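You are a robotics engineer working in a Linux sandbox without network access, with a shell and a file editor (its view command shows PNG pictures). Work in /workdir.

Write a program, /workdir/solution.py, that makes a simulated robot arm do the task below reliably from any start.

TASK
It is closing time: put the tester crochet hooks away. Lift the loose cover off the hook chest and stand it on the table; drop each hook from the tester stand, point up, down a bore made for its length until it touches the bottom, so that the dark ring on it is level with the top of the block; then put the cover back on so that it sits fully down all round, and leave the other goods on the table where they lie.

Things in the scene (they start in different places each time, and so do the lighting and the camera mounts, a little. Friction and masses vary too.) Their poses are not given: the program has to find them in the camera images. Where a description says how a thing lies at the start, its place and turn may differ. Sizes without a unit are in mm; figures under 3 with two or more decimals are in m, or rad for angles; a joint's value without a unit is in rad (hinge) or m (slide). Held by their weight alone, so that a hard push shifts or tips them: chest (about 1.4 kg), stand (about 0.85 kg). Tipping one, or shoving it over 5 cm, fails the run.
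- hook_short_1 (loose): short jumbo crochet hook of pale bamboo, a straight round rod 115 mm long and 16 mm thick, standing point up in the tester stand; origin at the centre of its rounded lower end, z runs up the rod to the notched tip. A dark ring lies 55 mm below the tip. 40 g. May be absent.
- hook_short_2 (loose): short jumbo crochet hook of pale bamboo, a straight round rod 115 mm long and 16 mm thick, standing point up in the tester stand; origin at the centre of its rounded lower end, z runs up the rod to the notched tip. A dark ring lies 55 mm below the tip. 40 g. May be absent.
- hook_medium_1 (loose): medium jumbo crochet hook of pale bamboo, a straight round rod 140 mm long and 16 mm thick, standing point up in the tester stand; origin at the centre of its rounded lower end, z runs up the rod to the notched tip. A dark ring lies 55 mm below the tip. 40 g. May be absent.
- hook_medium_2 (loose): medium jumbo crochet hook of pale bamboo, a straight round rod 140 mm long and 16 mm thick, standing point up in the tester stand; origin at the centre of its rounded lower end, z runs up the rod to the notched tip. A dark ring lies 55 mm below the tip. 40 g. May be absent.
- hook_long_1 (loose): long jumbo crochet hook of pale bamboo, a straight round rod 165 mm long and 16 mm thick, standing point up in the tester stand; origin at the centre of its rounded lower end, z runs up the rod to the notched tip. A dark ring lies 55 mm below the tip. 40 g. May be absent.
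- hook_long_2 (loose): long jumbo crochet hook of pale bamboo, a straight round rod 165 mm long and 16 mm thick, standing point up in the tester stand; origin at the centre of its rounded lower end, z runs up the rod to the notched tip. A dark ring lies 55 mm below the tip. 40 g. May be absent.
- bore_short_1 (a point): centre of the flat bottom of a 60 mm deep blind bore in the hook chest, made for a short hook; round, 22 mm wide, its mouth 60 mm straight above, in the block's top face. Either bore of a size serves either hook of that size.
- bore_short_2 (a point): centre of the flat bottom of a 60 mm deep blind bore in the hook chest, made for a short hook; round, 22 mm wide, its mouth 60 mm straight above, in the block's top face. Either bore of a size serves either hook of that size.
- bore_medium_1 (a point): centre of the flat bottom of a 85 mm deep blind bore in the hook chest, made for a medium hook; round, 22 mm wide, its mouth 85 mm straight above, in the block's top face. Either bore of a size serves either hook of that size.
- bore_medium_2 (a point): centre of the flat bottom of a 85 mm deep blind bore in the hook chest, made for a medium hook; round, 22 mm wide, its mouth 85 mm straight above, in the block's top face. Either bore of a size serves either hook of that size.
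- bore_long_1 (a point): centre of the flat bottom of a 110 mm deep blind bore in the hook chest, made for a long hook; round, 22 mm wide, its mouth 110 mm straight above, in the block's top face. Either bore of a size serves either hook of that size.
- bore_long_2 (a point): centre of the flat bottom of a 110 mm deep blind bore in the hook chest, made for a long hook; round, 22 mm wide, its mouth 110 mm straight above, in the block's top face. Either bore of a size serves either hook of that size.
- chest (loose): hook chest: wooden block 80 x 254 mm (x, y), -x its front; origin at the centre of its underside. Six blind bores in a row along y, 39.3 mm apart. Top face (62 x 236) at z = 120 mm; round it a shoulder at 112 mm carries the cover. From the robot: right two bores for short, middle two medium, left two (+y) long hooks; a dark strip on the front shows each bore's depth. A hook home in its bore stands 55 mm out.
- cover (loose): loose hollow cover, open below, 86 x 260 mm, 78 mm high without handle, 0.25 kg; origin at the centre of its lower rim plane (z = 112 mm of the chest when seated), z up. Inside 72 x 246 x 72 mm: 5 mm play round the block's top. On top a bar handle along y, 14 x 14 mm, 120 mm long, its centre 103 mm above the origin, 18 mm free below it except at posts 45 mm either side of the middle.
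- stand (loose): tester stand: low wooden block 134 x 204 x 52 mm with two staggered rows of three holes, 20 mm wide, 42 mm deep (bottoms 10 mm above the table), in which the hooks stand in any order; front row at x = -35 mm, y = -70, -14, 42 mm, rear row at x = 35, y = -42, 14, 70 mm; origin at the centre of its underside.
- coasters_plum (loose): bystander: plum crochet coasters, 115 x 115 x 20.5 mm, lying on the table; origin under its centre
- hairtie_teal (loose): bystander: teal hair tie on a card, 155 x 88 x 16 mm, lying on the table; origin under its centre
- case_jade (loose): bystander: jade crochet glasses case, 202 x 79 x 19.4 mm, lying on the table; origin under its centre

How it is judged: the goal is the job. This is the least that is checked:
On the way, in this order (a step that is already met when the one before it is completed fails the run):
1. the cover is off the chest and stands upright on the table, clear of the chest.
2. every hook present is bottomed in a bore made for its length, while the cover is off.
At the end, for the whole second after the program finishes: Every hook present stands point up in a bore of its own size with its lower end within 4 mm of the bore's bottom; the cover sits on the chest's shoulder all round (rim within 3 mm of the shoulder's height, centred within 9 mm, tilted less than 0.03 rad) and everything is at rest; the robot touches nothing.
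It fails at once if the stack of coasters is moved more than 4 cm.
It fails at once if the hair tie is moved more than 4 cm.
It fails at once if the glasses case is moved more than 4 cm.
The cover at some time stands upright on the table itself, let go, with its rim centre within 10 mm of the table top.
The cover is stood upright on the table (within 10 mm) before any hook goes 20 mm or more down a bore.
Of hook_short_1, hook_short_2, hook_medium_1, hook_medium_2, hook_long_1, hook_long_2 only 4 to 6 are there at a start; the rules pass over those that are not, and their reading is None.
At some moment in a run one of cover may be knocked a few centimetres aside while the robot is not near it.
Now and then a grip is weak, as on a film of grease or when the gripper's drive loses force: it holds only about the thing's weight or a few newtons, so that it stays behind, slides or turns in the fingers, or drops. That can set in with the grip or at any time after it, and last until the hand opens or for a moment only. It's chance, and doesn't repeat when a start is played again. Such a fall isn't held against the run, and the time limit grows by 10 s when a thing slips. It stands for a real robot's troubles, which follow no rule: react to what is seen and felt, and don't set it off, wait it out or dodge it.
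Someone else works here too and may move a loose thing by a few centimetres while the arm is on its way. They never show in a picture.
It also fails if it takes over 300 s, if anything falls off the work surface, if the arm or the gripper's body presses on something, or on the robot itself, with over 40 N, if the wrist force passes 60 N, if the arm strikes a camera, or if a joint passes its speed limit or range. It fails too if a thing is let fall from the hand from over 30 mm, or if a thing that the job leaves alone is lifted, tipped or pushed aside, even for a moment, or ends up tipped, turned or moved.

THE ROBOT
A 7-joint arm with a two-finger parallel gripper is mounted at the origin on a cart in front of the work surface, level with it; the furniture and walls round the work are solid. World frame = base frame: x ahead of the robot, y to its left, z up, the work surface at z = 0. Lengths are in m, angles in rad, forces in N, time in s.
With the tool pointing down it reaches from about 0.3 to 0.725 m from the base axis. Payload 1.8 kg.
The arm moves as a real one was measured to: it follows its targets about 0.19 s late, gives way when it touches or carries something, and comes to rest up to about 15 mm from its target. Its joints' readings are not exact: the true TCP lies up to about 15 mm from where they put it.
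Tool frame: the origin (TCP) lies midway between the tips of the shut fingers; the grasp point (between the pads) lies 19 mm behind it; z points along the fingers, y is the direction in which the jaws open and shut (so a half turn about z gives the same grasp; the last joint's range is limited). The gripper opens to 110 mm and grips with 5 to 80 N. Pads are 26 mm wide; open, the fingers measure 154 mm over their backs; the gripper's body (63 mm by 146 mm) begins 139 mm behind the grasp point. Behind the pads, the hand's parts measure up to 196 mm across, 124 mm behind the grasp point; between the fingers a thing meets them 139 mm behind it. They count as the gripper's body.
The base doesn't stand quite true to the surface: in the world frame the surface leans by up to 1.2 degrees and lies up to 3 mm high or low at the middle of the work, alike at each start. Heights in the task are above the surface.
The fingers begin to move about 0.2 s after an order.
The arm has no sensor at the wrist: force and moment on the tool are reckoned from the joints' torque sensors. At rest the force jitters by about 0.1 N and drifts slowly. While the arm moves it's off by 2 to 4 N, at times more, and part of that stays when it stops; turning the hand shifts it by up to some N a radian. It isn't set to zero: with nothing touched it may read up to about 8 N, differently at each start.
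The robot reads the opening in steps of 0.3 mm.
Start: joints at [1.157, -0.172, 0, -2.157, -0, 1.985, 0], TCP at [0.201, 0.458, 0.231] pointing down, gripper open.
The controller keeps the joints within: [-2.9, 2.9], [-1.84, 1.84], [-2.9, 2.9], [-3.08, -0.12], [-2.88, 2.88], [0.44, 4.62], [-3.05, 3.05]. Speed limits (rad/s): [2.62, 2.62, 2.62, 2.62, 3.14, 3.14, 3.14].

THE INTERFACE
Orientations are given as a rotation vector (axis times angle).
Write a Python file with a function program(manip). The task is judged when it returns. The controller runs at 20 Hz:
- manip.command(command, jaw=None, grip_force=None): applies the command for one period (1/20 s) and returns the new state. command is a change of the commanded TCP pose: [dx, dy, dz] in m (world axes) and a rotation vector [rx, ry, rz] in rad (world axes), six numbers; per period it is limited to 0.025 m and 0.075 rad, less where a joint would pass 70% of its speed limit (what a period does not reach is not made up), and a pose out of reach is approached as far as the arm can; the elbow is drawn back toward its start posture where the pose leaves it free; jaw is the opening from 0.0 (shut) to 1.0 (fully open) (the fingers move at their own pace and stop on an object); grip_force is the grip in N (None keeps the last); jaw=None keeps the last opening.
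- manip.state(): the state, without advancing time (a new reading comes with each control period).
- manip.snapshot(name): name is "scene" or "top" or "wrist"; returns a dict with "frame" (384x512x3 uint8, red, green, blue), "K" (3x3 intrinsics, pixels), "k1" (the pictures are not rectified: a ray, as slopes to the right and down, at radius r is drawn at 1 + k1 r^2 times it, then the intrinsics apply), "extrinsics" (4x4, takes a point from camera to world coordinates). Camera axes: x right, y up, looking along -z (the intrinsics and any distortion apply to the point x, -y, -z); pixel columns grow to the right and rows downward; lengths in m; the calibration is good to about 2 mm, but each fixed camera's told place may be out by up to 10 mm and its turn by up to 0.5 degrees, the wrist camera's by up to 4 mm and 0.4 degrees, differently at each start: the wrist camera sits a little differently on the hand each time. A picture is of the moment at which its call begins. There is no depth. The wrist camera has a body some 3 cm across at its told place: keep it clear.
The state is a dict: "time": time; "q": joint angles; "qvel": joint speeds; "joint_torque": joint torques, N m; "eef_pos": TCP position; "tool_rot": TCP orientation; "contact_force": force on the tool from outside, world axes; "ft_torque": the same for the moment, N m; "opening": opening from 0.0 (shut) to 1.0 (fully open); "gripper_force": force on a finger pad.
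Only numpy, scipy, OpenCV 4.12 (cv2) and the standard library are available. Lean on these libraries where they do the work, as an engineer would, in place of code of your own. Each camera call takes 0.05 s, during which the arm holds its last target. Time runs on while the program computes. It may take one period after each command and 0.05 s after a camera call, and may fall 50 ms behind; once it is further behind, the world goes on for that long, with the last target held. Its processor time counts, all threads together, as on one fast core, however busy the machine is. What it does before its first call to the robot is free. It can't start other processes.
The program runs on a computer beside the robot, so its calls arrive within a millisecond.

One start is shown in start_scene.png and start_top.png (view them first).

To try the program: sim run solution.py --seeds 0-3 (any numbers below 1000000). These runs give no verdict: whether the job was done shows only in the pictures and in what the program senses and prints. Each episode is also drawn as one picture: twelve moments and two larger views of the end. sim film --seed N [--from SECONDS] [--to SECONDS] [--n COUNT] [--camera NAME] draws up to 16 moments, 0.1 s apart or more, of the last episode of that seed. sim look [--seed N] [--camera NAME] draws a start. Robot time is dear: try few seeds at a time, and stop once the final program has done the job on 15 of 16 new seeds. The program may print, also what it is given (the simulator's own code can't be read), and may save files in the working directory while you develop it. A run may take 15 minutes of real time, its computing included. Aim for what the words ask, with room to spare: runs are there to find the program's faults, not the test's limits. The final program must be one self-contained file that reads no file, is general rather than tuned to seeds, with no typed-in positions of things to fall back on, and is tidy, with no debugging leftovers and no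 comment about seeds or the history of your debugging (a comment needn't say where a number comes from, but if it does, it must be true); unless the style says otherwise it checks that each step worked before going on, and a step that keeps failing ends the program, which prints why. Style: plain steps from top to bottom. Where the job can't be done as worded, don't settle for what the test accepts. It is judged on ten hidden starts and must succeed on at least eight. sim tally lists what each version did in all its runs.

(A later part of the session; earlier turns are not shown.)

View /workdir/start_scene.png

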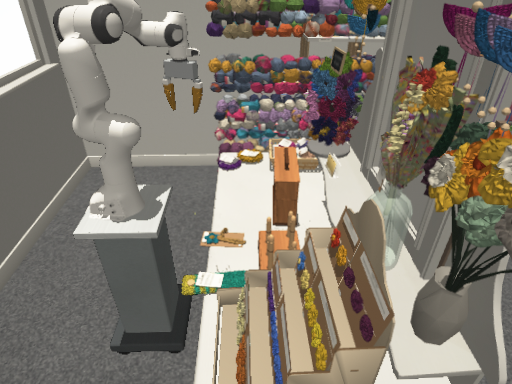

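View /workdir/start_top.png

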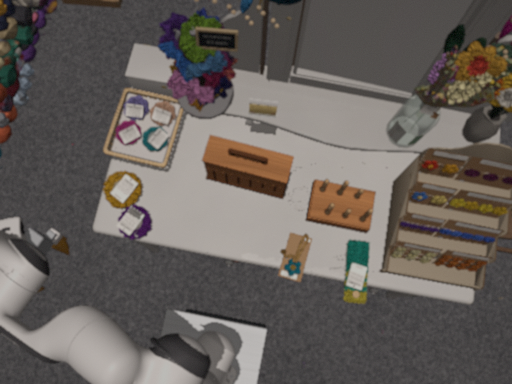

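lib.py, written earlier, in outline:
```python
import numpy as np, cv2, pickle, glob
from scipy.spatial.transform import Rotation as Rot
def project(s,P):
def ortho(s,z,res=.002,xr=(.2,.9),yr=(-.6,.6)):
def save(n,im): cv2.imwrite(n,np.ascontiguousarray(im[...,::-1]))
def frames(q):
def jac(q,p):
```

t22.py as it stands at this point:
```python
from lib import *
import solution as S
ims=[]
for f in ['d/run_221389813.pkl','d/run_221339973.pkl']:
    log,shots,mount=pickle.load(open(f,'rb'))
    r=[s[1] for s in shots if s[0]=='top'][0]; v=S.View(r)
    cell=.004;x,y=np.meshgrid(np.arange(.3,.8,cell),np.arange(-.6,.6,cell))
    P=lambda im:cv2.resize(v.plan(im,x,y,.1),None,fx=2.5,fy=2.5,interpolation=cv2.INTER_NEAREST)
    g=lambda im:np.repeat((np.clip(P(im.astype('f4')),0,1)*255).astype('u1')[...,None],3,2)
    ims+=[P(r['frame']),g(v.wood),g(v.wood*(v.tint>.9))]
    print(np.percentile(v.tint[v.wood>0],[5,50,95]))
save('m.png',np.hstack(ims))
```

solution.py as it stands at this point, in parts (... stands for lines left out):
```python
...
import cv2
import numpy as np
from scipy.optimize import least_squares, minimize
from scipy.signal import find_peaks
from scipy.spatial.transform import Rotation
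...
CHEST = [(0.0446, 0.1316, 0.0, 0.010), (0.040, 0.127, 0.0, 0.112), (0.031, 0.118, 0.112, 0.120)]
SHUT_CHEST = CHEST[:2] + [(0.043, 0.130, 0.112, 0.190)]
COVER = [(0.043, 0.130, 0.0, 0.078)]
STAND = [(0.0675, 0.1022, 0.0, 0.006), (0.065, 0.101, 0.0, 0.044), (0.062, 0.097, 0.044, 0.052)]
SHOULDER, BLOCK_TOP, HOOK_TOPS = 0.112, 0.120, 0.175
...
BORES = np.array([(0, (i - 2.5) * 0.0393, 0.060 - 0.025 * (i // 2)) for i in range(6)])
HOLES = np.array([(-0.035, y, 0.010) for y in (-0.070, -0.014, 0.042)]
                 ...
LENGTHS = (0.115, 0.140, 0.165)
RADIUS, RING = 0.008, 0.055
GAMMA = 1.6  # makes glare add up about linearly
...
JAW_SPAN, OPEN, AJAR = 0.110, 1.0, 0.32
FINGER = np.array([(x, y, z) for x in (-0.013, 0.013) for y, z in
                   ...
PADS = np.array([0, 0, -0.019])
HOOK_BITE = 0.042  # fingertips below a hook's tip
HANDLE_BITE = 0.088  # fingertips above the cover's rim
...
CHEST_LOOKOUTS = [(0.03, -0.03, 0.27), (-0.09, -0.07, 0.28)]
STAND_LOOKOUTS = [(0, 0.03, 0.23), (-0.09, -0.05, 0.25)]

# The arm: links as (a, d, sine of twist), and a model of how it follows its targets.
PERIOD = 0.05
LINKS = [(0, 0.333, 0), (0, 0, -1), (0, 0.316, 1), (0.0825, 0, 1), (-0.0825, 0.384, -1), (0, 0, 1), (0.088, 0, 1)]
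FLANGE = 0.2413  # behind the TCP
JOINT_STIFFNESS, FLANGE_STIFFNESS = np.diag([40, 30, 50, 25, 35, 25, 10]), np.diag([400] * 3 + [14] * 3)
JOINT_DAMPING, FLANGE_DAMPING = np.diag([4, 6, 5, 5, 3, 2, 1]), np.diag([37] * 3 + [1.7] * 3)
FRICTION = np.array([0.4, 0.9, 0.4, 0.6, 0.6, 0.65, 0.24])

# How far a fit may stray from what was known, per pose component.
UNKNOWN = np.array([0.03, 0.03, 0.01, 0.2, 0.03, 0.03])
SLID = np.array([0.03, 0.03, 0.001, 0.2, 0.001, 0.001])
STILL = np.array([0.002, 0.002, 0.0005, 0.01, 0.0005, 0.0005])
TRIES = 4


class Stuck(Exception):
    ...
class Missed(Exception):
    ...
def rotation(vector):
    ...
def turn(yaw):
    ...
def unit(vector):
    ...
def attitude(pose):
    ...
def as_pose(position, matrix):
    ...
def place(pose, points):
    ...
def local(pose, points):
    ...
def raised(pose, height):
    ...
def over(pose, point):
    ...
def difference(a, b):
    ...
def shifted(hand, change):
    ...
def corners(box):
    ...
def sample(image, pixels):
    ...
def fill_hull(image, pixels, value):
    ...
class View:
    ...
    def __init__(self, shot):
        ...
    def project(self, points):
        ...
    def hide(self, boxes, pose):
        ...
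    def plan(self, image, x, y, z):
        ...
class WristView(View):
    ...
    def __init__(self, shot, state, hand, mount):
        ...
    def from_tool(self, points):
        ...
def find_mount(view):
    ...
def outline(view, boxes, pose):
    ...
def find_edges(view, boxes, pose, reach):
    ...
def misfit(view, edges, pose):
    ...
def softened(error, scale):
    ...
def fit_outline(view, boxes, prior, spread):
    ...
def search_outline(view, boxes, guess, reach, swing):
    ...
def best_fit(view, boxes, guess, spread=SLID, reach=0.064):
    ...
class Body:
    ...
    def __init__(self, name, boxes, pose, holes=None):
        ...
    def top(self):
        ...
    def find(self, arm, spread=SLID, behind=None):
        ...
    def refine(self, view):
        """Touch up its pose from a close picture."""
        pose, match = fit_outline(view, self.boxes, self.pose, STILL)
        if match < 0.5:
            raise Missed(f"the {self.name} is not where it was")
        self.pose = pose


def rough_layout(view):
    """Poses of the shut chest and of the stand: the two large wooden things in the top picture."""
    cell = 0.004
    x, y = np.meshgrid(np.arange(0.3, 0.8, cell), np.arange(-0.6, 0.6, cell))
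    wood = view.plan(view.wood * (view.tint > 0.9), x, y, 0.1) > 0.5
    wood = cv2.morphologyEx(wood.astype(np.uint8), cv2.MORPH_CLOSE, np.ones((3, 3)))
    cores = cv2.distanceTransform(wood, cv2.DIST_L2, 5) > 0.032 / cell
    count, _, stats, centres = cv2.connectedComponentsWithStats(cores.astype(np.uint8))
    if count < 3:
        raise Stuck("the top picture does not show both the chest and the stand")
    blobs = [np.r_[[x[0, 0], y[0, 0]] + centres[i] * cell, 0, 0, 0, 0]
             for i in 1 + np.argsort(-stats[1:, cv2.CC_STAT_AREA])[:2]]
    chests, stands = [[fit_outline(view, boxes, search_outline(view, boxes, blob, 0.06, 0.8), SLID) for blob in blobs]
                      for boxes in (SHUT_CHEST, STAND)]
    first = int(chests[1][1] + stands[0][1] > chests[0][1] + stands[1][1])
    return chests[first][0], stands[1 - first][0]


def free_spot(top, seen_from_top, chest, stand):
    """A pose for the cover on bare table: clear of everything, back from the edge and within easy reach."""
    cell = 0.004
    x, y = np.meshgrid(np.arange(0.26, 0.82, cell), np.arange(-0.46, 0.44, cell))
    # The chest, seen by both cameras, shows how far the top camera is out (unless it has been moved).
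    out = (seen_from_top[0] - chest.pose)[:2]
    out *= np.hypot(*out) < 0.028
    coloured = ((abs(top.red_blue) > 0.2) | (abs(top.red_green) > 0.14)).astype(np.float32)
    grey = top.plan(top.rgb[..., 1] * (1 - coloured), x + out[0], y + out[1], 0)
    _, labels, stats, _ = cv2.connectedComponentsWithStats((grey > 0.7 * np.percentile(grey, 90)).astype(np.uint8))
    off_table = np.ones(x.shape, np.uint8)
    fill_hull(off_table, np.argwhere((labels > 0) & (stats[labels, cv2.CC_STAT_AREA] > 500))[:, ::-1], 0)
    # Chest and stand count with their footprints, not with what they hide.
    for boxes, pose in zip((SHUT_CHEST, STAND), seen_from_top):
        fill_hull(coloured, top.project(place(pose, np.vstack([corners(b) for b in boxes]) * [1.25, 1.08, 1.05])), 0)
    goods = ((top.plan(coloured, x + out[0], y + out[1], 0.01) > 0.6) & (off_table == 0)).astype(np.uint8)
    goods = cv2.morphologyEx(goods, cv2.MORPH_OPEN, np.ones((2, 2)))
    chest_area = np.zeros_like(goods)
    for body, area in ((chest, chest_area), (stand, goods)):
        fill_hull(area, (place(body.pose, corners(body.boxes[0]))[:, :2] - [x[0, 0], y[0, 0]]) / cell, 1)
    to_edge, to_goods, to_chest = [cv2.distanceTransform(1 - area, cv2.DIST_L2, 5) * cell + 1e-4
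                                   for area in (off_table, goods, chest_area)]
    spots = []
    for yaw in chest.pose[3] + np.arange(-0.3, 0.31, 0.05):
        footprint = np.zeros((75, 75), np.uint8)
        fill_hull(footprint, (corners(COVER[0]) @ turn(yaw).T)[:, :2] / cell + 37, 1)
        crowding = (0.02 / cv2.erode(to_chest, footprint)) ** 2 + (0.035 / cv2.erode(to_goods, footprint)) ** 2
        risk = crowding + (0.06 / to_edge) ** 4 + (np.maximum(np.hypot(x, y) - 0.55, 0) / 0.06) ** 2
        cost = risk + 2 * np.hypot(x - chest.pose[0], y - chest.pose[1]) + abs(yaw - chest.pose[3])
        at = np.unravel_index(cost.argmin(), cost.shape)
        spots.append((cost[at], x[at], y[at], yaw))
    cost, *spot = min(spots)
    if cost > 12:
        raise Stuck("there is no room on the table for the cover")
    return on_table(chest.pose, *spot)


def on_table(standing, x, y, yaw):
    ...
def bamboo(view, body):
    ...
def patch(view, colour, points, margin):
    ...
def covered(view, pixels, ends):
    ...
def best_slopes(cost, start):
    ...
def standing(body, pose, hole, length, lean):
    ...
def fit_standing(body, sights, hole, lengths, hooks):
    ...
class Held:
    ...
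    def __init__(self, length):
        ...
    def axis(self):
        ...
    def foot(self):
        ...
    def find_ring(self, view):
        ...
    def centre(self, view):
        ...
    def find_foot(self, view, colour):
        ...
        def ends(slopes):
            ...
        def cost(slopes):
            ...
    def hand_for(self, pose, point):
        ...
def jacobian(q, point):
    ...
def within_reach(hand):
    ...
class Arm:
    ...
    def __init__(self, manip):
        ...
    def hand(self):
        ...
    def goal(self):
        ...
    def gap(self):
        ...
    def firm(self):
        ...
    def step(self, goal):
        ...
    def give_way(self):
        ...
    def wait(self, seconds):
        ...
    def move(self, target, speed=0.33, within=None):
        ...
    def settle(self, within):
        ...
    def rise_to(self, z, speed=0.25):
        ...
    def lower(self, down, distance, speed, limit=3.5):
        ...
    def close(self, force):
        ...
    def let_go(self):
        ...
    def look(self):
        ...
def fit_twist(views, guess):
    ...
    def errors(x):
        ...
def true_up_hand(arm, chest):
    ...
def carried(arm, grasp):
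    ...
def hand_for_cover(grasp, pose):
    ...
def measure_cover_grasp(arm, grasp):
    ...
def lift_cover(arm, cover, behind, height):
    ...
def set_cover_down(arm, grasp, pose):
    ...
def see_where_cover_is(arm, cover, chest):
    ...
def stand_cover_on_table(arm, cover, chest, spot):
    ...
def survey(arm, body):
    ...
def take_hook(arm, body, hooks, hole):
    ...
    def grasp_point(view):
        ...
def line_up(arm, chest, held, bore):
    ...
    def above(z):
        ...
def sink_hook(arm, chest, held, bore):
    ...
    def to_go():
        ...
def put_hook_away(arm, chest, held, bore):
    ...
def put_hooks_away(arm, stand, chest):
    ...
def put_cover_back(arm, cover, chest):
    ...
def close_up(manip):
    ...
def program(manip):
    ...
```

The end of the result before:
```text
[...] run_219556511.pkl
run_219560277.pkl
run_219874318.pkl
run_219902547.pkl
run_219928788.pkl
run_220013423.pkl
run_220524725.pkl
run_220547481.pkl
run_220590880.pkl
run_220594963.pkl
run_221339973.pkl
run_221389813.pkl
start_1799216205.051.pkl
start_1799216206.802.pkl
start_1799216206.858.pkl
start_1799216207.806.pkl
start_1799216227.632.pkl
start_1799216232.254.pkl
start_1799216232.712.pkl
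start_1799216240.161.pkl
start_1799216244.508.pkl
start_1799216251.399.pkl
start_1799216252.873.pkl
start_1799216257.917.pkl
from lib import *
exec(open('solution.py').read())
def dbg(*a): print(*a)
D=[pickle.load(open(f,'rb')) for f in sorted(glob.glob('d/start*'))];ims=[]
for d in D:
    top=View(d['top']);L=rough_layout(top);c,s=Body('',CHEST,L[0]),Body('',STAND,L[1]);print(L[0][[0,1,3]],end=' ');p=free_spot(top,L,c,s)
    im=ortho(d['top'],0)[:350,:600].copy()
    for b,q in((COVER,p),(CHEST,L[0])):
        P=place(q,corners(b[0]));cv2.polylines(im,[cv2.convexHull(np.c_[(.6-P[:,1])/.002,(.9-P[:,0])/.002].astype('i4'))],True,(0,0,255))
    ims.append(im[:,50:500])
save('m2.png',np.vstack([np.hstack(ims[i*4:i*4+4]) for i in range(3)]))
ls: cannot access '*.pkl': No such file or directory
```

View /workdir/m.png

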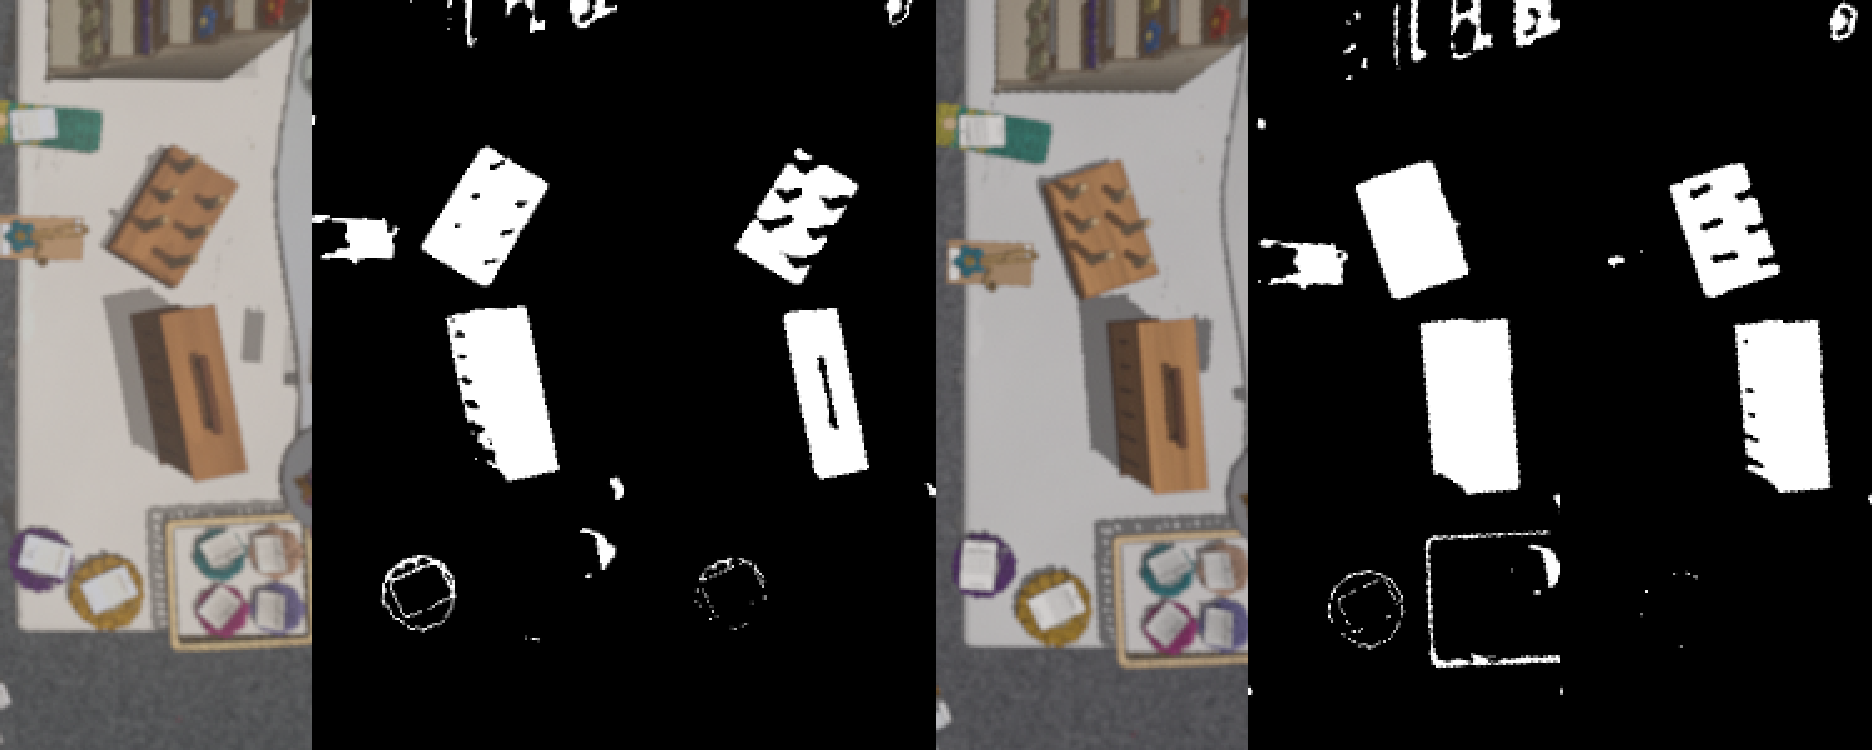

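```bash
cd /workdir && cat probe0.py; sim run probe0.py --seeds 200-239 | tail -4; ls d/start* | wc -l
```

```text
import numpy as np, pickle, time
np.set_printoptions(precision=4,suppress=True)
def program(manip):
    s=manip.state(); print(s)
    d={n:manip.snapshot(n) for n in ("top","scene","wrist")}
    for n in d: print(n,d[n]['K'],d[n]['k1'],d[n]['extrinsics'],sep='\n')
    d['top2']=[manip.snapshot('top') for _ in range(3)]
    d['state']=s
    pickle.dump(d,open(f'd/start_{time.time():.3f}.pkl','wb'))
     [-0.4027  0.8863  0.2287  0.5351]
     [ 0.0003 -0.2497  0.9683  0.4518]
     [ 0.      0.      0.      1.    ]]
40 run
52
```

```bash
cd /workdir && sed -i 's/solution.py/withdbg.py/g' ed.py && python3 - <<'E'
exec(open('ed.py').read())
between("def rough_layout","def free_spot",'''def rough_layout(view):
    """Poses of the shut chest and of the stand: the wood-coloured patches of the top picture that they fit best."""
    cell = 0.004
    x, y = np.meshgrid(np.arange(0.3, 0.8, cell), np.arange(-0.6, 0.6, cell))
    wood = cv2.morphologyEx((view.plan(view.wood, x, y, 0.1) > 0.5).astype(np.uint8), cv2.MORPH_CLOSE, np.ones((4, 4)))
    cores = cv2.distanceTransform(wood, cv2.DIST_L2, 5) > 0.032 / cell
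    _, _, stats, centres = cv2.connectedComponentsWithStats(cores.astype(np.uint8))
    blobs = [np.r_[[x[0, 0], y[0, 0]] + centres[i] * cell, 0, 0, 0, 0]
             for i in 1 + np.argsort(-stats[1:, cv2.CC_STAT_AREA])[:3]]
    chests, stands = [[fit_outline(view, boxes, search_outline(view, boxes, blob, 0.06, 1.0), SLID) for blob in blobs]
                      for boxes in (SHUT_CHEST, STAND)]
    pairs = [(chest_match + stand_match, chest, stand) for chest, chest_match in chests for stand, stand_match in stands
             if min(chest_match, stand_match) > 0.3 and np.linalg.norm(chest[:2] - stand[:2]) > 0.1]
    dbg('layout', stats[1:, 4], [round(c[1], 2) for c in chests], [round(c[1], 2) for c in stands])
    if not pairs:
        raise Stuck("the top picture does not show both the chest and the stand")
    return max(pairs, key=lambda pair: pair[0])[1:]


''')
done()
E
cat > t23.py <<'E'
from lib import *
exec(open('withdbg.py').read())
def dbg(*a): print(*a,end=' ')
D=[pickle.load(open(f,'rb')) for f in sorted(glob.glob('d/start*'))];ims=[]
for f in ['d/run_221389813.pkl','d/run_221339973.pkl']:
    log,shots,mount=pickle.load(open(f,'rb')); D.append(dict(top=shots[1][1],wrist=shots[0][1],state=shots[0][2]))
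for k,d in enumerate(D):
    print(k,end=' ')
    im=ortho(d['top'],0)[:350,:600].copy()
    try:
        st=d['state'];m=find_mount(WristView(d['wrist'],st,(st['eef_pos'],rotation(st['tool_rot'])),np.zeros(3)));print((m*1000).round(1),end=' ')
        top=View(d['top']);L=rough_layout(top);c,s=Body('',CHEST,L[0]),Body('',STAND,L[1]);print(L[0][[0,1,3]].round(2),L[1][[0,1,3]].round(2),end=' ');p=free_spot(top,L,c,s)
        for b,q in((COVER,p),(CHEST,L[0]),(STAND,L[1])):
            P=place(q,corners(b[0]));cv2.polylines(im,[cv2.convexHull(np.c_[(.6-P[:,1])/.002,(.9-P[:,0])/.002].astype('i4'))],True,(0,0,255),2)
    except Stuck as e: print('STUCK',e,end='')
    print()
    cv2.putText(im,str(k),(70,30),0,1,(255,0,0),2)
    ims.append(cv2.resize(im[20:320,70:520],None,fx=.66,fy=.66,interpolation=cv2.INTER_AREA))
ims=ims[12:]
save('m2.png',np.vstack([np.hstack(ims[i*6:i*6+6]) for i in range(7)]))
E
python3 t23.py | sed 's/np.float64//g; s/\[0. 0.\]//'
```

View /workdir/m2.png

```text
0 [1.2 0.2 1.4] layout [566 817] [(0.98), (0.56)] [(0.68), (1.0)] [ 0.56  0.01 -0.13] [ 0.6  -0.32  0.2 ] spot [ 0.8185  0.424   0.044  -0.1315]  
1 [ 3.  -0.4  2.2] layout [  1 552   3 735] [(0.94), (0.45), (0.44)] [(0.66), (0.97), (0.26)] [ 0.48  0.03 -0.22] [ 0.59 -0.31  0.21] spot [ 1.7828  0.604   0.004  -0.219 ]  
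2 [2.4 2.7 1.6] layout [  2 542 889] [(0.96), (0.36), (0.27)] [(0.83), (1.0), (0.19)] [0.56 0.06 0.2 ] [ 0.59 -0.22  0.48] spot [0.8354 0.424  0.08   0.1955]  
3 [ 3.8 -0.3  0.5] layout [  3 586   3 930] [(0.98), (0.6), (0.24)] [(0.95), (0.95), (0.18)] [ 0.61 -0.05 -0.14] [ 0.6  -0.33 -0.01] spot [ 0.6622  0.476   0.068  -0.1418]  
4 [-0.1  0.3 -1.5] layout [  2 545   1 811] [(0.94), (0.4), (0.23)] [(0.65), (1.0), (0.2)] [ 0.54  0.04 -0.19] [ 0.58 -0.25  0.31] spot [ 0.9161  0.408   0.052  -0.1927]  
5 [-2.2 -0.8 -0.4] layout [  7 551   4 924] [(0.96), (0.58), (0.31)] [(0.95), (1.0), (0.31)] [0.59 0.06 0.1 ] [ 0.56 -0.23  0.19] spot [0.7131 0.452  0.064  0.1049]  
6 [ 1.3 -0.8  3.1] layout [565 792] [(0.98), (0.69)] [(0.64), (0.95)] [ 0.53  0.04 -0.05] [ 0.57 -0.29 -0.19] spot [ 1.3184  0.408   0.056  -0.0483]  
7 [1.3 1.1 1.6] layout [569   2 918] [(0.96), (0.62), 0.0] [(0.95), (0.96), 0.0] [0.61 0.04 0.06] [ 0.61 -0.23 -0.01] spot [0.7052 0.448  0.064  0.0616]  
8 [1.9 1.3 2.6] layout [  9   2 550 803] [(0.98), (0.3), (0.39)] [(0.66), (0.98), (0.3)] [ 0.5   0.08 -0.16] [ 0.61 -0.25  0.55] spot [ 2.4157  0.616   0.064  -0.1646]  
9 [ 0.4 -1.6  2.7] layout [   3  577    2 1025] [(0.96), (0.56), (0.23)] [(0.69), (0.97), (0.23)] [0.63 0.09 0.13] [ 0.63 -0.27  0.19] spot [0.5623 0.48   0.076  0.1306]  
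10 [ 3.2  3.  -0.1] layout [  2 571   3 910] [(0.98), (0.62), (0.11)] [(0.95), (0.96), 0.0] [ 0.61 -0.02 -0.16] [ 0.59 -0.31 -0.09] spot [ 0.6056  0.472   0.06   -0.1578]  
11 [ 4.  -1.5 -0.8] layout [  1   2 580   4 911] [(0.96), (0.62), 0.0] [(0.83), (1.0), 0.0] [ 0.57 -0.04  0.16] [ 0.59 -0.33  0.06] spot [0.8835 0.416  0.06   0.1555]  
12 [ 3.8  1.8 -0.3] layout [  3 589   4 810] [(0.98), (0.48), (0.13)] [(0.72), (0.8), (0.11)] [0.52 0.08 0.08] [ 0.63 -0.28 -0.05] spot [1.5327 0.404  0.052  0.0845]  
13 [0.1 1.4 0.1] layout [ 12 579   4 897] [(0.96), (0.59), (0.21)] [(0.73), (1.0), (0.26)] [ 0.59  0.07 -0.14] [ 0.56 -0.34 -0.06] spot [ 0.6239  0.448   0.072  -0.1421]  
14 [0.9 0.7 0.3] layout [  2 577   4 921] [(0.96), (0.64), (0.15)] [(0.82), (0.96), 0.0] [0.57 0.   0.04] [ 0.58 -0.27 -0.  ] spot [0.7095 0.432  0.064  0.0424]  
15 [ 1.4 -0.2 -2.3] layout [ 16 593   2 994] [(0.98), (0.45), (0.28)] [(0.81), (0.77), (0.22)] [ 0.61 -0.01 -0.  ] [ 0.56 -0.31 -0.03] spot [ 0.8128  0.472   0.076  -0.003 ]  
16 [1.3 1.4 0.4] layout [  3 592 954] [(0.98), (0.35), (0.19)] [(0.87), (0.96), (0.21)] [ 0.6   0.06 -0.12] [ 0.62 -0.31 -0.2 ] spot [ 0.7606  0.464   0.048  -0.1237]  
17 [-1.8  2.2  2.3] layout [  8 603   1 783] [(0.94), (0.46), (0.26)] [(0.67), (0.91), (0.17)] [ 0.49  0.13 -0.14] [ 0.55 -0.31  0.18] spot [ 1.4156  0.596   0.04   -0.1371]  
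18 [-0.3  0.3 -0. ] layout [518 745] [(0.98), (0.43)] [(0.7), (0.95)] [ 0.51  0.01 -0.08] [ 0.59 -0.24  0.4 ] spot [ 1.2903  0.396   0.056  -0.0753]  
19 [-2.4  2.6  0.5] layout [  2 593   1 893] [(0.98), (0.59), (0.27)] [(0.88), (0.96), (0.22)] [ 0.53 -0.    0.04] [ 0.57 -0.3  -0.07] spot [1.2111 0.404  0.072  0.0406]  
20 [1.2 1.  1.4] layout [  1 572 697] [(0.96), (0.4), (0.24)] [(0.65), (0.93), (0.1)] [ 0.47  0.09 -0.22] [ 0.61 -0.25 -0.05] spot [ 1.3049  0.584   0.052  -0.2181]  
21 [-0.5 -1.6  2.6] layout [555 882] [(0.87), (0.6)] [(0.77), (0.98)] [ 0.59  0.09 -0.1 ] [ 0.61 -0.22  0.07] spot [ 0.6976  0.44    0.064  -0.1016]  
22 [ 3.1 -1.9  0.3] layout [ 16 566 989] [(0.98), (0.59), (0.22)] [(0.77), (0.96), (0.17)] [ 0.64  0.02 -0.02] [ 0.58 -0.24 -0.2 ] spot [ 0.6501  0.484   0.076  -0.0213]  
23 [-0.3  0.7 -0.2] layout [577 943] [(0.96), (0.54)] [(0.84), (0.97)] [0.62 0.02 0.06] [ 0.57 -0.33  0.02] spot [0.5759 0.464  0.064  0.0607]  
24 [5.2 2.4 2.3] layout [  2 559 913] [(0.96), (0.49), (0.19)] [(0.95), (0.88), (0.16)] [ 0.61  0.01 -0.07] [ 0.6  -0.28 -0.09] spot [ 0.6358  0.464   0.064  -0.07  ]  
25 [ 1.5 -0.1  1.6] layout [545   1 951] [(1.0), (0.38), (0.11)] [(0.87), (0.98), (0.14)] [ 0.62  0.09 -0.04] [ 0.55 -0.31  0.22] spot [ 0.5514  0.468   0.072  -0.0397]  
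26 [-0.2 -0.9 -0.2] layout [554   4 827] [(0.96), (0.64), (0.17)] [(0.81), (0.98), 0.0] [ 0.54 -0.04  0.04] [ 0.59 -0.3  -0.06] spot [0.97   0.412  0.06   0.0431]  
27 [ 0.5  0.5 -0.4] layout [  1 578   3 896] [(0.96), (0.35), (0.1)] [(0.83), (0.86), (0.12)] [ 0.57 -0.03 -0.04] [ 0.59 -0.3   0.17] spot [ 0.749   0.432   0.048  -0.0366]  
28 [-1.  -1.4 -2. ] layout [  3 597 866] [(0.98), (0.6), (0.25)] [(0.66), (1.0), (0.15)] [0.53 0.1  0.05] [ 0.58 -0.3  -0.  ] spot [1.1591 0.408  0.072  0.0472]  
29 [ 2.4 -1.1  0. ] layout [  2 510   2 712] [(0.96), (0.49), (0.21)] [(0.67), (1.0), (0.15)] [ 0.51  0.   -0.21] [ 0.58 -0.31 -0.09] spot [ 1.5664  0.404   0.092  -0.2122]  
30 [-0.2  3.  -0.1] layout [544   1 819] [(0.98), (0.36), 0.0] [(0.92), (0.95), (0.07)] [0.53 0.08 0.19] [ 0.61 -0.28  0.25] spot [1.3828 0.408  0.052  0.1888]  
31 [ 0.4 -1.9 -0.5] layout [   7  611    4 1045] [(0.98), (0.64), (0.29)] [(0.69), (0.95), (0.18)] [0.63 0.03 0.05] [ 0.55 -0.27 -0.14] spot [0.5825 0.476  0.06   0.0528]  
32 [ 1.  -0.1  2.9] layout [533 730] [(0.89), (0.35)] [(0.59), (0.95)] [0.49 0.09 0.22] [ 0.55 -0.27  0.  ] spot [2.5112 0.62   0.068  0.2203]  
33 [-0.4  0.5  1.8] layout [558 909] [(0.96), (0.56)] [(0.82), (0.98)] [ 0.62 -0.05  0.07] [ 0.55 -0.33 -0.09] spot [0.6573 0.46   0.068  0.0717]  
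34 [ 3.1 -0.2 -2. ] layout [  6 593 900] [(0.98), (0.37), (0.19)] [(0.95), (0.93), (0.21)] [ 0.56  0.   -0.09] [ 0.61 -0.29 -0.55] spot [ 0.7914  0.432   0.08   -0.0876]  
35 [ 3.1 -2.6  2.7] layout [547 915] [(0.94), (0.59)] [(0.85), (0.95)] [ 0.62  0.04 -0.11] [ 0.58 -0.29 -0.02] spot [ 0.5893  0.464   0.044  -0.1082]  
36 [ 2.9 -2.4  1.1] layout [547   4 802] [(0.98), (0.57), (0.17)] [(0.65), (0.96), (0.16)] [ 0.52 -0.   -0.17] [ 0.6  -0.26 -0.01] spot [ 1.0188  0.4     0.064  -0.1693]  
37 [ 2.6 -2.1  1.7] layout [  3   3 564   4 799] [(0.94), (0.56), 0.0] [(0.65), (0.97), (0.06)] [ 0.51  0.14 -0.13] [ 0.63 -0.21  0.31] spot [ 2.9497  0.616   0.088  -0.1273]  
38 [ 2.7  0.3 -0.6] layout [  2 588   3 977] [(1.0), (0.56), 0.0] [(0.9), (0.89), 0.0] [0.64 0.01 0.03] [ 0.63 -0.27  0.11] spot [0.5638 0.484  0.06   0.0304]  
39 [ 1.6 -1.6  0.5] layout [553   3 868] [(0.98), (0.63), (0.14)] [(0.95), (0.96), (0.1)] [ 0.58 -0.01 -0.06] [ 0.57 -0.29  0.04] spot [ 0.6541  0.432   0.056  -0.0574]  
40 [-1.1  2.4  3.2] layout [  1 564   2 824] [(0.98), (0.54), (0.16)] [(0.64), (0.87), (0.11)] [ 0.54  0.05 -0.1 ] [ 0.62 -0.24  0.3 ] spot [ 0.9642  0.416   0.064  -0.1002]  
41 [ 3.1 -2.6  0.5] layout [  7 567 915] [(0.97), (0.57), (0.21)] [(0.87), (0.98), (0.25)] [ 0.56  0.11 -0.08] [ 0.56 -0.29 -0.  ] spot [ 0.7672  0.424   0.072  -0.0829]  
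42 [0.5 0.9 3.4] layout [  1 557 729] [(0.98), (0.32), (0.17)] [(0.72), (0.98), (0.19)] [0.46 0.07 0.11] [ 0.61 -0.21  0.44] spot [1.73   0.58   0.088  0.1133]  
43 [3.6 1.7 2. ] layout [  3 591 832] [(0.88), (0.43), (0.21)] [(0.6), (0.81), (0.24)] [0.52 0.03 0.22] [ 0.63 -0.26 -0.22] spot [1.8177 0.396  0.048  0.2208]  
44 [ 0.8 -2.7  1.6] layout [  4 563   4 884] [(0.94), (0.7), (0.25)] [(0.83), (0.98), (0.19)] [ 0.59 -0.02 -0.22] [ 0.57 -0.31 -0.1 ] spot [ 0.6611  0.456   0.052  -0.2166]  
45 [-1.5 -1.8 -3.5] layout [  8 553 915] [(0.98), (0.32), (0.23)] [(0.95), (0.97), (0.15)] [0.53 0.09 0.16] [ 0.6  -0.19  0.57] spot [0.9284 0.4    0.072  0.1575]  
46 [ 1.7  0.3 -0.8] layout [ 10 574   3 780] [(1.0), (0.45), (0.23)] [(0.65), (0.96), (0.22)] [ 0.48  0.06 -0.1 ] [ 0.6  -0.27 -0.26] spot [ 1.8021  0.604   0.032  -0.0968]  
47 [1.4 3.4 1.8] layout [ 65 558   3 954] [(0.87), (0.56), (0.27)] [(0.81), (0.97), (0.15)] [ 0.63  0.1  -0.18] [ 0.6  -0.3   0.22] spot [ 0.6009  0.48    0.072  -0.1774]  
48 [ 3.6 -1.8  2.8] layout [  1 556   3 782] [(0.96), (0.6), (0.17)] [(0.61), (1.0), 0.0] [0.51 0.02 0.13] [ 0.6  -0.32  0.16] spot [2.1958 0.392  0.028  0.1268]  
49 [2.8 0.3 2.3] layout [  2 569 991] [(0.98), (0.34), (0.25)] [(0.71), (0.97), (0.15)] [0.59 0.05 0.12] [ 0.55 -0.31  0.21] spot [0.6615 0.44   0.064  0.1242]  
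50 [ 0.9 -0.7 -1.7] layout [  2 559   3 943] [(0.98), (0.51), (0.21)] [(0.93), (0.97), 0.0] [0.59 0.06 0.04] [ 0.54 -0.28 -0.04] spot [0.6188 0.44   0.072  0.0412]  
51 [3.1 0.5 2.9] layout [560   1 708] [(0.96), (0.6), (0.13)] [(0.65), (0.96), (0.17)] [ 0.44  0.11 -0.05] [ 0.57 -0.23  0.1 ] spot [ 0.9895  0.564   0.068  -0.0482]  
52 [3.3 0.7 0.7] layout [504 757] [(0.83), (0.22)] [(0.84), (0.98)] [ 0.6   0.02 -0.19] [ 0.59 -0.26  0.54] spot [ 0.6096  0.452   0.044  -0.192 ]  
53 [-0.9  0.4 -2.3] layout [567   4 957] [(0.94), (0.6), (0.16)] [(0.83), (0.8), (0.2)] [ 0.65  0.04 -0.08] [ 0.58 -0.24 -0.32] spot [ 0.6117  0.496   0.088  -0.0819]
```

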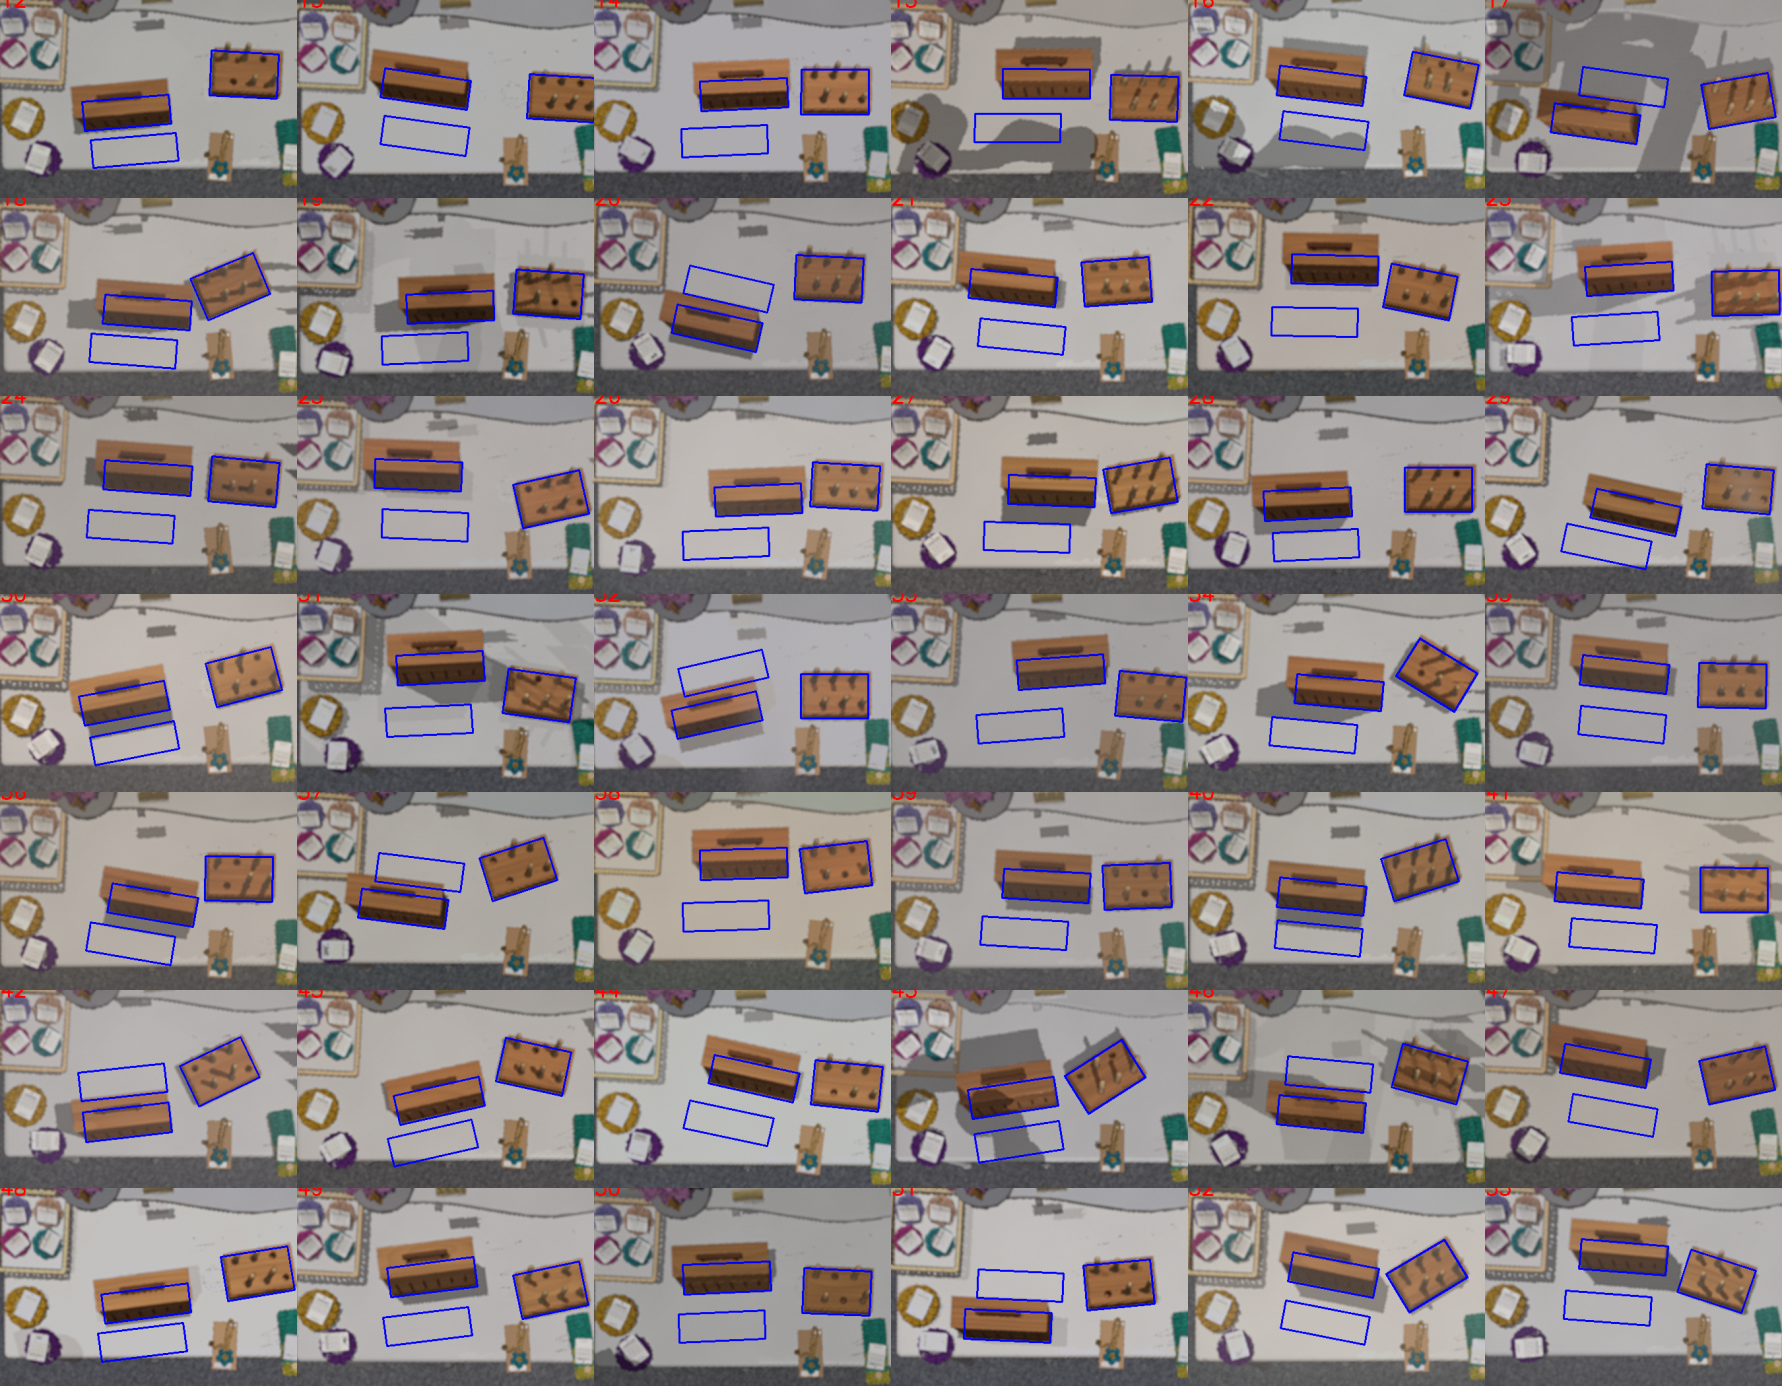

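```bash
cd /workdir && python3 t23.py | grep -o "\] *\[[^]]*\] \[[^]]*\] spot.*" > a.txt; python3 - <<'E'
exec(open('ed.py').read())
between("def rough_layout","def free_spot",'''def rough_layout(view):
    """Poses of the shut chest and of the stand, searched for over the whole work area in the top picture."""
    poses = []
    for name, boxes in (("chest", SHUT_CHEST), ("stand", STAND)):
        guess = search_outline(view, boxes, WORK_AREA_MIDDLE, 0.44, 1.0)
        pose, match = fit_outline(view, boxes, search_outline(view, boxes, guess, 0.06, 0.3), SLID)
        dbg('layout', round(match, 2))
        if match < 0.4:
            raise Stuck(f"the top picture does not show the {name}")
        view.hide(boxes, pose)
        poses.append(pose)
    return poses


''')
rep('''# How far a fit may stray''','''WORK_AREA_MIDDLE = np.array([0.5, 0, 0, 0, 0, 0])  # straight ahead, half way through the arm's reach

# How far a fit may stray''')
rep('''FRICTION = np.array([0.4, 0.9, 0.4, 0.6, 0.6, 0.65, 0.24])

''','''FRICTION = np.array([0.4, 0.9, 0.4, 0.6, 0.6, 0.65, 0.24])
''')
done()
E
time python3 t23.py | sed 's/np.float64//g; s/\[0. 0.\]//'
```

```text
0 [1.2 0.2 1.4] layout 0.98 layout 1.0 [ 0.56  0.01 -0.13] [ 0.6  -0.32  0.2 ] spot [ 0.8185  0.424   0.044  -0.1315]  
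1 [ 3.  -0.4  2.2] layout 0.94 layout 0.97 [ 0.48  0.03 -0.22] [ 0.59 -0.31  0.21] spot [ 1.7828  0.604   0.004  -0.2191]  
2 [2.4 2.7 1.6] layout 0.96 layout 1.0 [0.56 0.06 0.2 ] [ 0.59 -0.22  0.48] spot [0.8354 0.424  0.08   0.1952]  
3 [ 3.8 -0.3  0.5] layout 0.98 layout 0.95 [ 0.61 -0.05 -0.14] [ 0.6  -0.33 -0.01] spot [ 0.6622  0.476   0.068  -0.1419]  
4 [-0.1  0.3 -1.5] layout 0.94 layout 1.0 [ 0.54  0.04 -0.19] [ 0.58 -0.25  0.31] spot [ 0.9161  0.408   0.052  -0.1925]  
5 [-2.2 -0.8 -0.4] layout 0.96 layout 1.0 [0.59 0.06 0.1 ] [ 0.56 -0.23  0.19] spot [0.7132 0.452  0.064  0.1046]  
6 [ 1.3 -0.8  3.1] layout 0.98 layout 0.95 [ 0.53  0.04 -0.05] [ 0.57 -0.29 -0.19] spot [ 1.3184  0.408   0.056  -0.0483]  
7 [1.3 1.1 1.6] layout 0.96 layout 0.96 [0.61 0.04 0.06] [ 0.61 -0.23 -0.01] spot [0.7052 0.448  0.064  0.0615]  
8 [1.9 1.3 2.6] layout 0.98 layout 0.98 [ 0.5   0.08 -0.16] [ 0.61 -0.25  0.55] spot [ 2.4156  0.616   0.064  -0.1646]  
9 [ 0.4 -1.6  2.7] layout 0.96 layout 0.97 [0.63 0.09 0.13] [ 0.63 -0.27  0.19] spot [0.5623 0.48   0.076  0.1309]  
10 [ 3.2  3.  -0.1] layout 0.98 layout 0.96 [ 0.61 -0.02 -0.16] [ 0.59 -0.31 -0.09] spot [ 0.6056  0.472   0.06   -0.1579]  
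11 [ 4.  -1.5 -0.8] layout 0.96 layout 1.0 [ 0.57 -0.04  0.16] [ 0.59 -0.33  0.06] spot [0.8835 0.416  0.06   0.1552]  
12 [ 3.8  1.8 -0.3] layout 0.98 layout 0.8 [0.52 0.08 0.08] [ 0.63 -0.28 -0.05] spot [1.5327 0.404  0.052  0.0846]  
13 [0.1 1.4 0.1] layout 0.96 layout 1.0 [ 0.59  0.07 -0.14] [ 0.56 -0.34 -0.06] spot [ 0.6239  0.448   0.072  -0.1421]  
14 [0.9 0.7 0.3] layout 0.96 layout 0.96 [0.57 0.   0.04] [ 0.58 -0.27 -0.  ] spot [0.7095 0.432  0.064  0.0423]  
15 [ 1.4 -0.2 -2.3] layout 0.98 layout 0.79 [ 0.61 -0.01 -0.  ] [ 0.56 -0.31 -0.03] spot [ 0.8127  0.472   0.076  -0.003 ]  
16 [1.3 1.4 0.4] layout 0.98 layout 0.96 [ 0.6   0.06 -0.12] [ 0.62 -0.31 -0.2 ] spot [ 0.7606  0.464   0.048  -0.1237]  
17 [-1.8  2.2  2.3] layout 0.94 layout 0.92 [ 0.49  0.13 -0.14] [ 0.55 -0.31  0.18] spot [ 1.4155  0.596   0.04   -0.1373]  
18 [-0.3  0.3 -0. ] layout 0.98 layout 0.98 [ 0.51  0.01 -0.08] [ 0.59 -0.24  0.4 ] spot [ 1.2903  0.396   0.056  -0.0753]  
19 [-2.4  2.6  0.5] layout 0.98 layout 0.96 [ 0.53 -0.    0.04] [ 0.57 -0.3  -0.07] spot [1.2111 0.404  0.072  0.0406]  
20 [1.2 1.  1.4] layout 0.96 layout 0.93 [ 0.47  0.09 -0.22] [ 0.61 -0.25 -0.05] spot [ 1.3049  0.584   0.052  -0.218 ]  
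21 [-0.5 -1.6  2.6] layout 0.85 layout 0.98 [ 0.59  0.09 -0.1 ] [ 0.61 -0.22  0.07] spot [ 0.6976  0.44    0.064  -0.1013]  
22 [ 3.1 -1.9  0.3] layout 0.98 layout 0.96 [ 0.64  0.02 -0.02] [ 0.58 -0.24 -0.2 ] spot [ 0.6501  0.484   0.076  -0.0213]  
23 [-0.3  0.7 -0.2] layout 0.96 layout 0.97 [0.62 0.02 0.06] [ 0.57 -0.33  0.02] spot [0.5758 0.464  0.064  0.0604]  
24 [5.2 2.4 2.3] layout 0.96 layout 0.93 [ 0.61  0.01 -0.07] [ 0.6  -0.28 -0.09] spot [ 0.6358  0.464   0.064  -0.07  ]  
25 [ 1.5 -0.1  1.6] layout 1.0 layout 0.98 [ 0.62  0.09 -0.04] [ 0.55 -0.31  0.22] spot [ 0.5514  0.468   0.072  -0.0396]  
26 [-0.2 -0.9 -0.2] layout 0.96 layout 1.06 [ 0.54 -0.04  0.04] [ 0.59 -0.3  -0.06] spot [0.97  0.412 0.06  0.043]  
27 [ 0.5  0.5 -0.4] layout 0.96 layout 0.86 [ 0.57 -0.03 -0.04] [ 0.59 -0.3   0.17] spot [ 0.749   0.432   0.048  -0.0366]  
28 [-1.  -1.4 -2. ] layout 0.98 layout 1.0 [0.53 0.1  0.05] [ 0.58 -0.3  -0.  ] spot [1.1591 0.408  0.072  0.0472]  
29 [ 2.4 -1.1  0. ] layout 0.96 layout 1.0 [ 0.51  0.   -0.21] [ 0.58 -0.31 -0.09] spot [ 1.5664  0.404   0.092  -0.2124]  
30 [-0.2  3.  -0.1] layout 0.98 layout 0.95 [0.53 0.08 0.19] [ 0.61 -0.28  0.25] spot [1.3828 0.408  0.052  0.1887]  
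31 [ 0.4 -1.9 -0.5] layout 0.98 layout 0.95 [0.63 0.03 0.05] [ 0.55 -0.27 -0.14] spot [0.5825 0.476  0.06   0.0527]  
32 [ 1.  -0.1  2.9] layout 0.89 layout 0.95 [0.49 0.09 0.22] [ 0.55 -0.27  0.  ] spot [2.5112 0.62   0.068  0.2203]  
33 [-0.4  0.5  1.8] layout 0.96 layout 0.98 [ 0.62 -0.05  0.07] [ 0.55 -0.33 -0.09] spot [0.6573 0.46   0.068  0.0716]  
34 [ 3.1 -0.2 -2. ] layout 0.98 layout 0.93 [ 0.56  0.   -0.09] [ 0.61 -0.29 -0.55] spot [ 0.7914  0.432   0.08   -0.0876]  
35 [ 3.1 -2.6  2.7] layout 0.94 layout 0.95 [ 0.62  0.04 -0.11] [ 0.58 -0.29 -0.02] spot [ 0.5893  0.464   0.044  -0.108 ]  
36 [ 2.9 -2.4  1.1] layout 0.98 layout 0.96 [ 0.52 -0.   -0.17] [ 0.6  -0.26 -0.01] spot [ 1.0188  0.4     0.064  -0.1694]  
37 [ 2.6 -2.1  1.7] layout 0.94 layout 0.97 [ 0.51  0.14 -0.13] [ 0.63 -0.21  0.31] spot [ 2.9497  0.616   0.088  -0.1274]  
38 [ 2.7  0.3 -0.6] layout 1.0 layout 0.92 [0.64 0.01 0.03] [ 0.63 -0.27  0.11] spot [0.5638 0.484  0.06   0.0305]  
39 [ 1.6 -1.6  0.5] layout 0.98 layout 0.96 [ 0.58 -0.01 -0.06] [ 0.57 -0.29  0.04] spot [ 0.6541  0.432   0.056  -0.0574]  
40 [-1.1  2.4  3.2] layout 0.98 layout 0.87 [ 0.54  0.05 -0.1 ] [ 0.62 -0.24  0.3 ] spot [ 0.9642  0.416   0.064  -0.1002]  
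41 [ 3.1 -2.6  0.5] layout 0.97 layout 0.98 [ 0.56  0.11 -0.08] [ 0.56 -0.29 -0.  ] spot [ 0.7672  0.424   0.072  -0.0829]  
42 [0.5 0.9 3.4] layout 0.98 layout 0.98 [0.46 0.07 0.11] [ 0.61 -0.21  0.45] spot [1.73   0.58   0.088  0.1133]  
43 [3.6 1.7 2. ] layout 0.9 layout 0.79 [0.52 0.03 0.22] [ 0.63 -0.26 -0.22] spot [1.8176 0.396  0.048  0.221 ]  
44 [ 0.8 -2.7  1.6] layout 0.94 layout 0.98 [ 0.59 -0.02 -0.22] [ 0.57 -0.31 -0.1 ] spot [ 0.6611  0.456   0.052  -0.2165]  
45 [-1.5 -1.8 -3.5] layout 0.98 layout 0.97 [0.53 0.09 0.16] [ 0.6  -0.19  0.57] spot [0.9284 0.4    0.072  0.1577]  
46 [ 1.7  0.3 -0.8] layout 1.0 layout 0.96 [ 0.48  0.06 -0.1 ] [ 0.6  -0.27 -0.26] spot [ 1.8021  0.604   0.032  -0.0968]  
47 [1.4 3.4 1.8] layout 0.87 layout 0.97 [ 0.63  0.1  -0.18] [ 0.6  -0.3   0.22] spot [ 0.601   0.48    0.072  -0.1775]  
48 [ 3.6 -1.8  2.8] layout 0.96 layout 1.0 [0.51 0.02 0.13] [ 0.6  -0.32  0.16] spot [2.1958 0.392  0.028  0.1266]  
49 [2.8 0.3 2.3] layout 0.98 layout 0.97 [0.59 0.05 0.12] [ 0.55 -0.31  0.21] spot [0.6615 0.44   0.064  0.1243]  
50 [ 0.9 -0.7 -1.7] layout 0.98 layout 0.97 [0.59 0.06 0.04] [ 0.54 -0.28 -0.04] spot [0.6188 0.44   0.072  0.0416]  
51 [3.1 0.5 2.9] layout 0.96 layout 0.96 [ 0.44  0.11 -0.05] [ 0.57 -0.23  0.1 ] spot [ 0.9895  0.564   0.068  -0.0482]  
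52 [3.3 0.7 0.7] layout 0.83 layout 0.98 [ 0.6   0.02 -0.19] [ 0.59 -0.26  0.54] spot [ 0.6096  0.452   0.044  -0.1918]  
53 [-0.9  0.4 -2.3] layout 0.94 layout 0.8 [ 0.65  0.04 -0.08] [ 0.58 -0.24 -0.32] spot [ 0.6117  0.496   0.088  -0.0818]  

real	0m33.292s
user	0m32.977s
sys	0m1.032s
```

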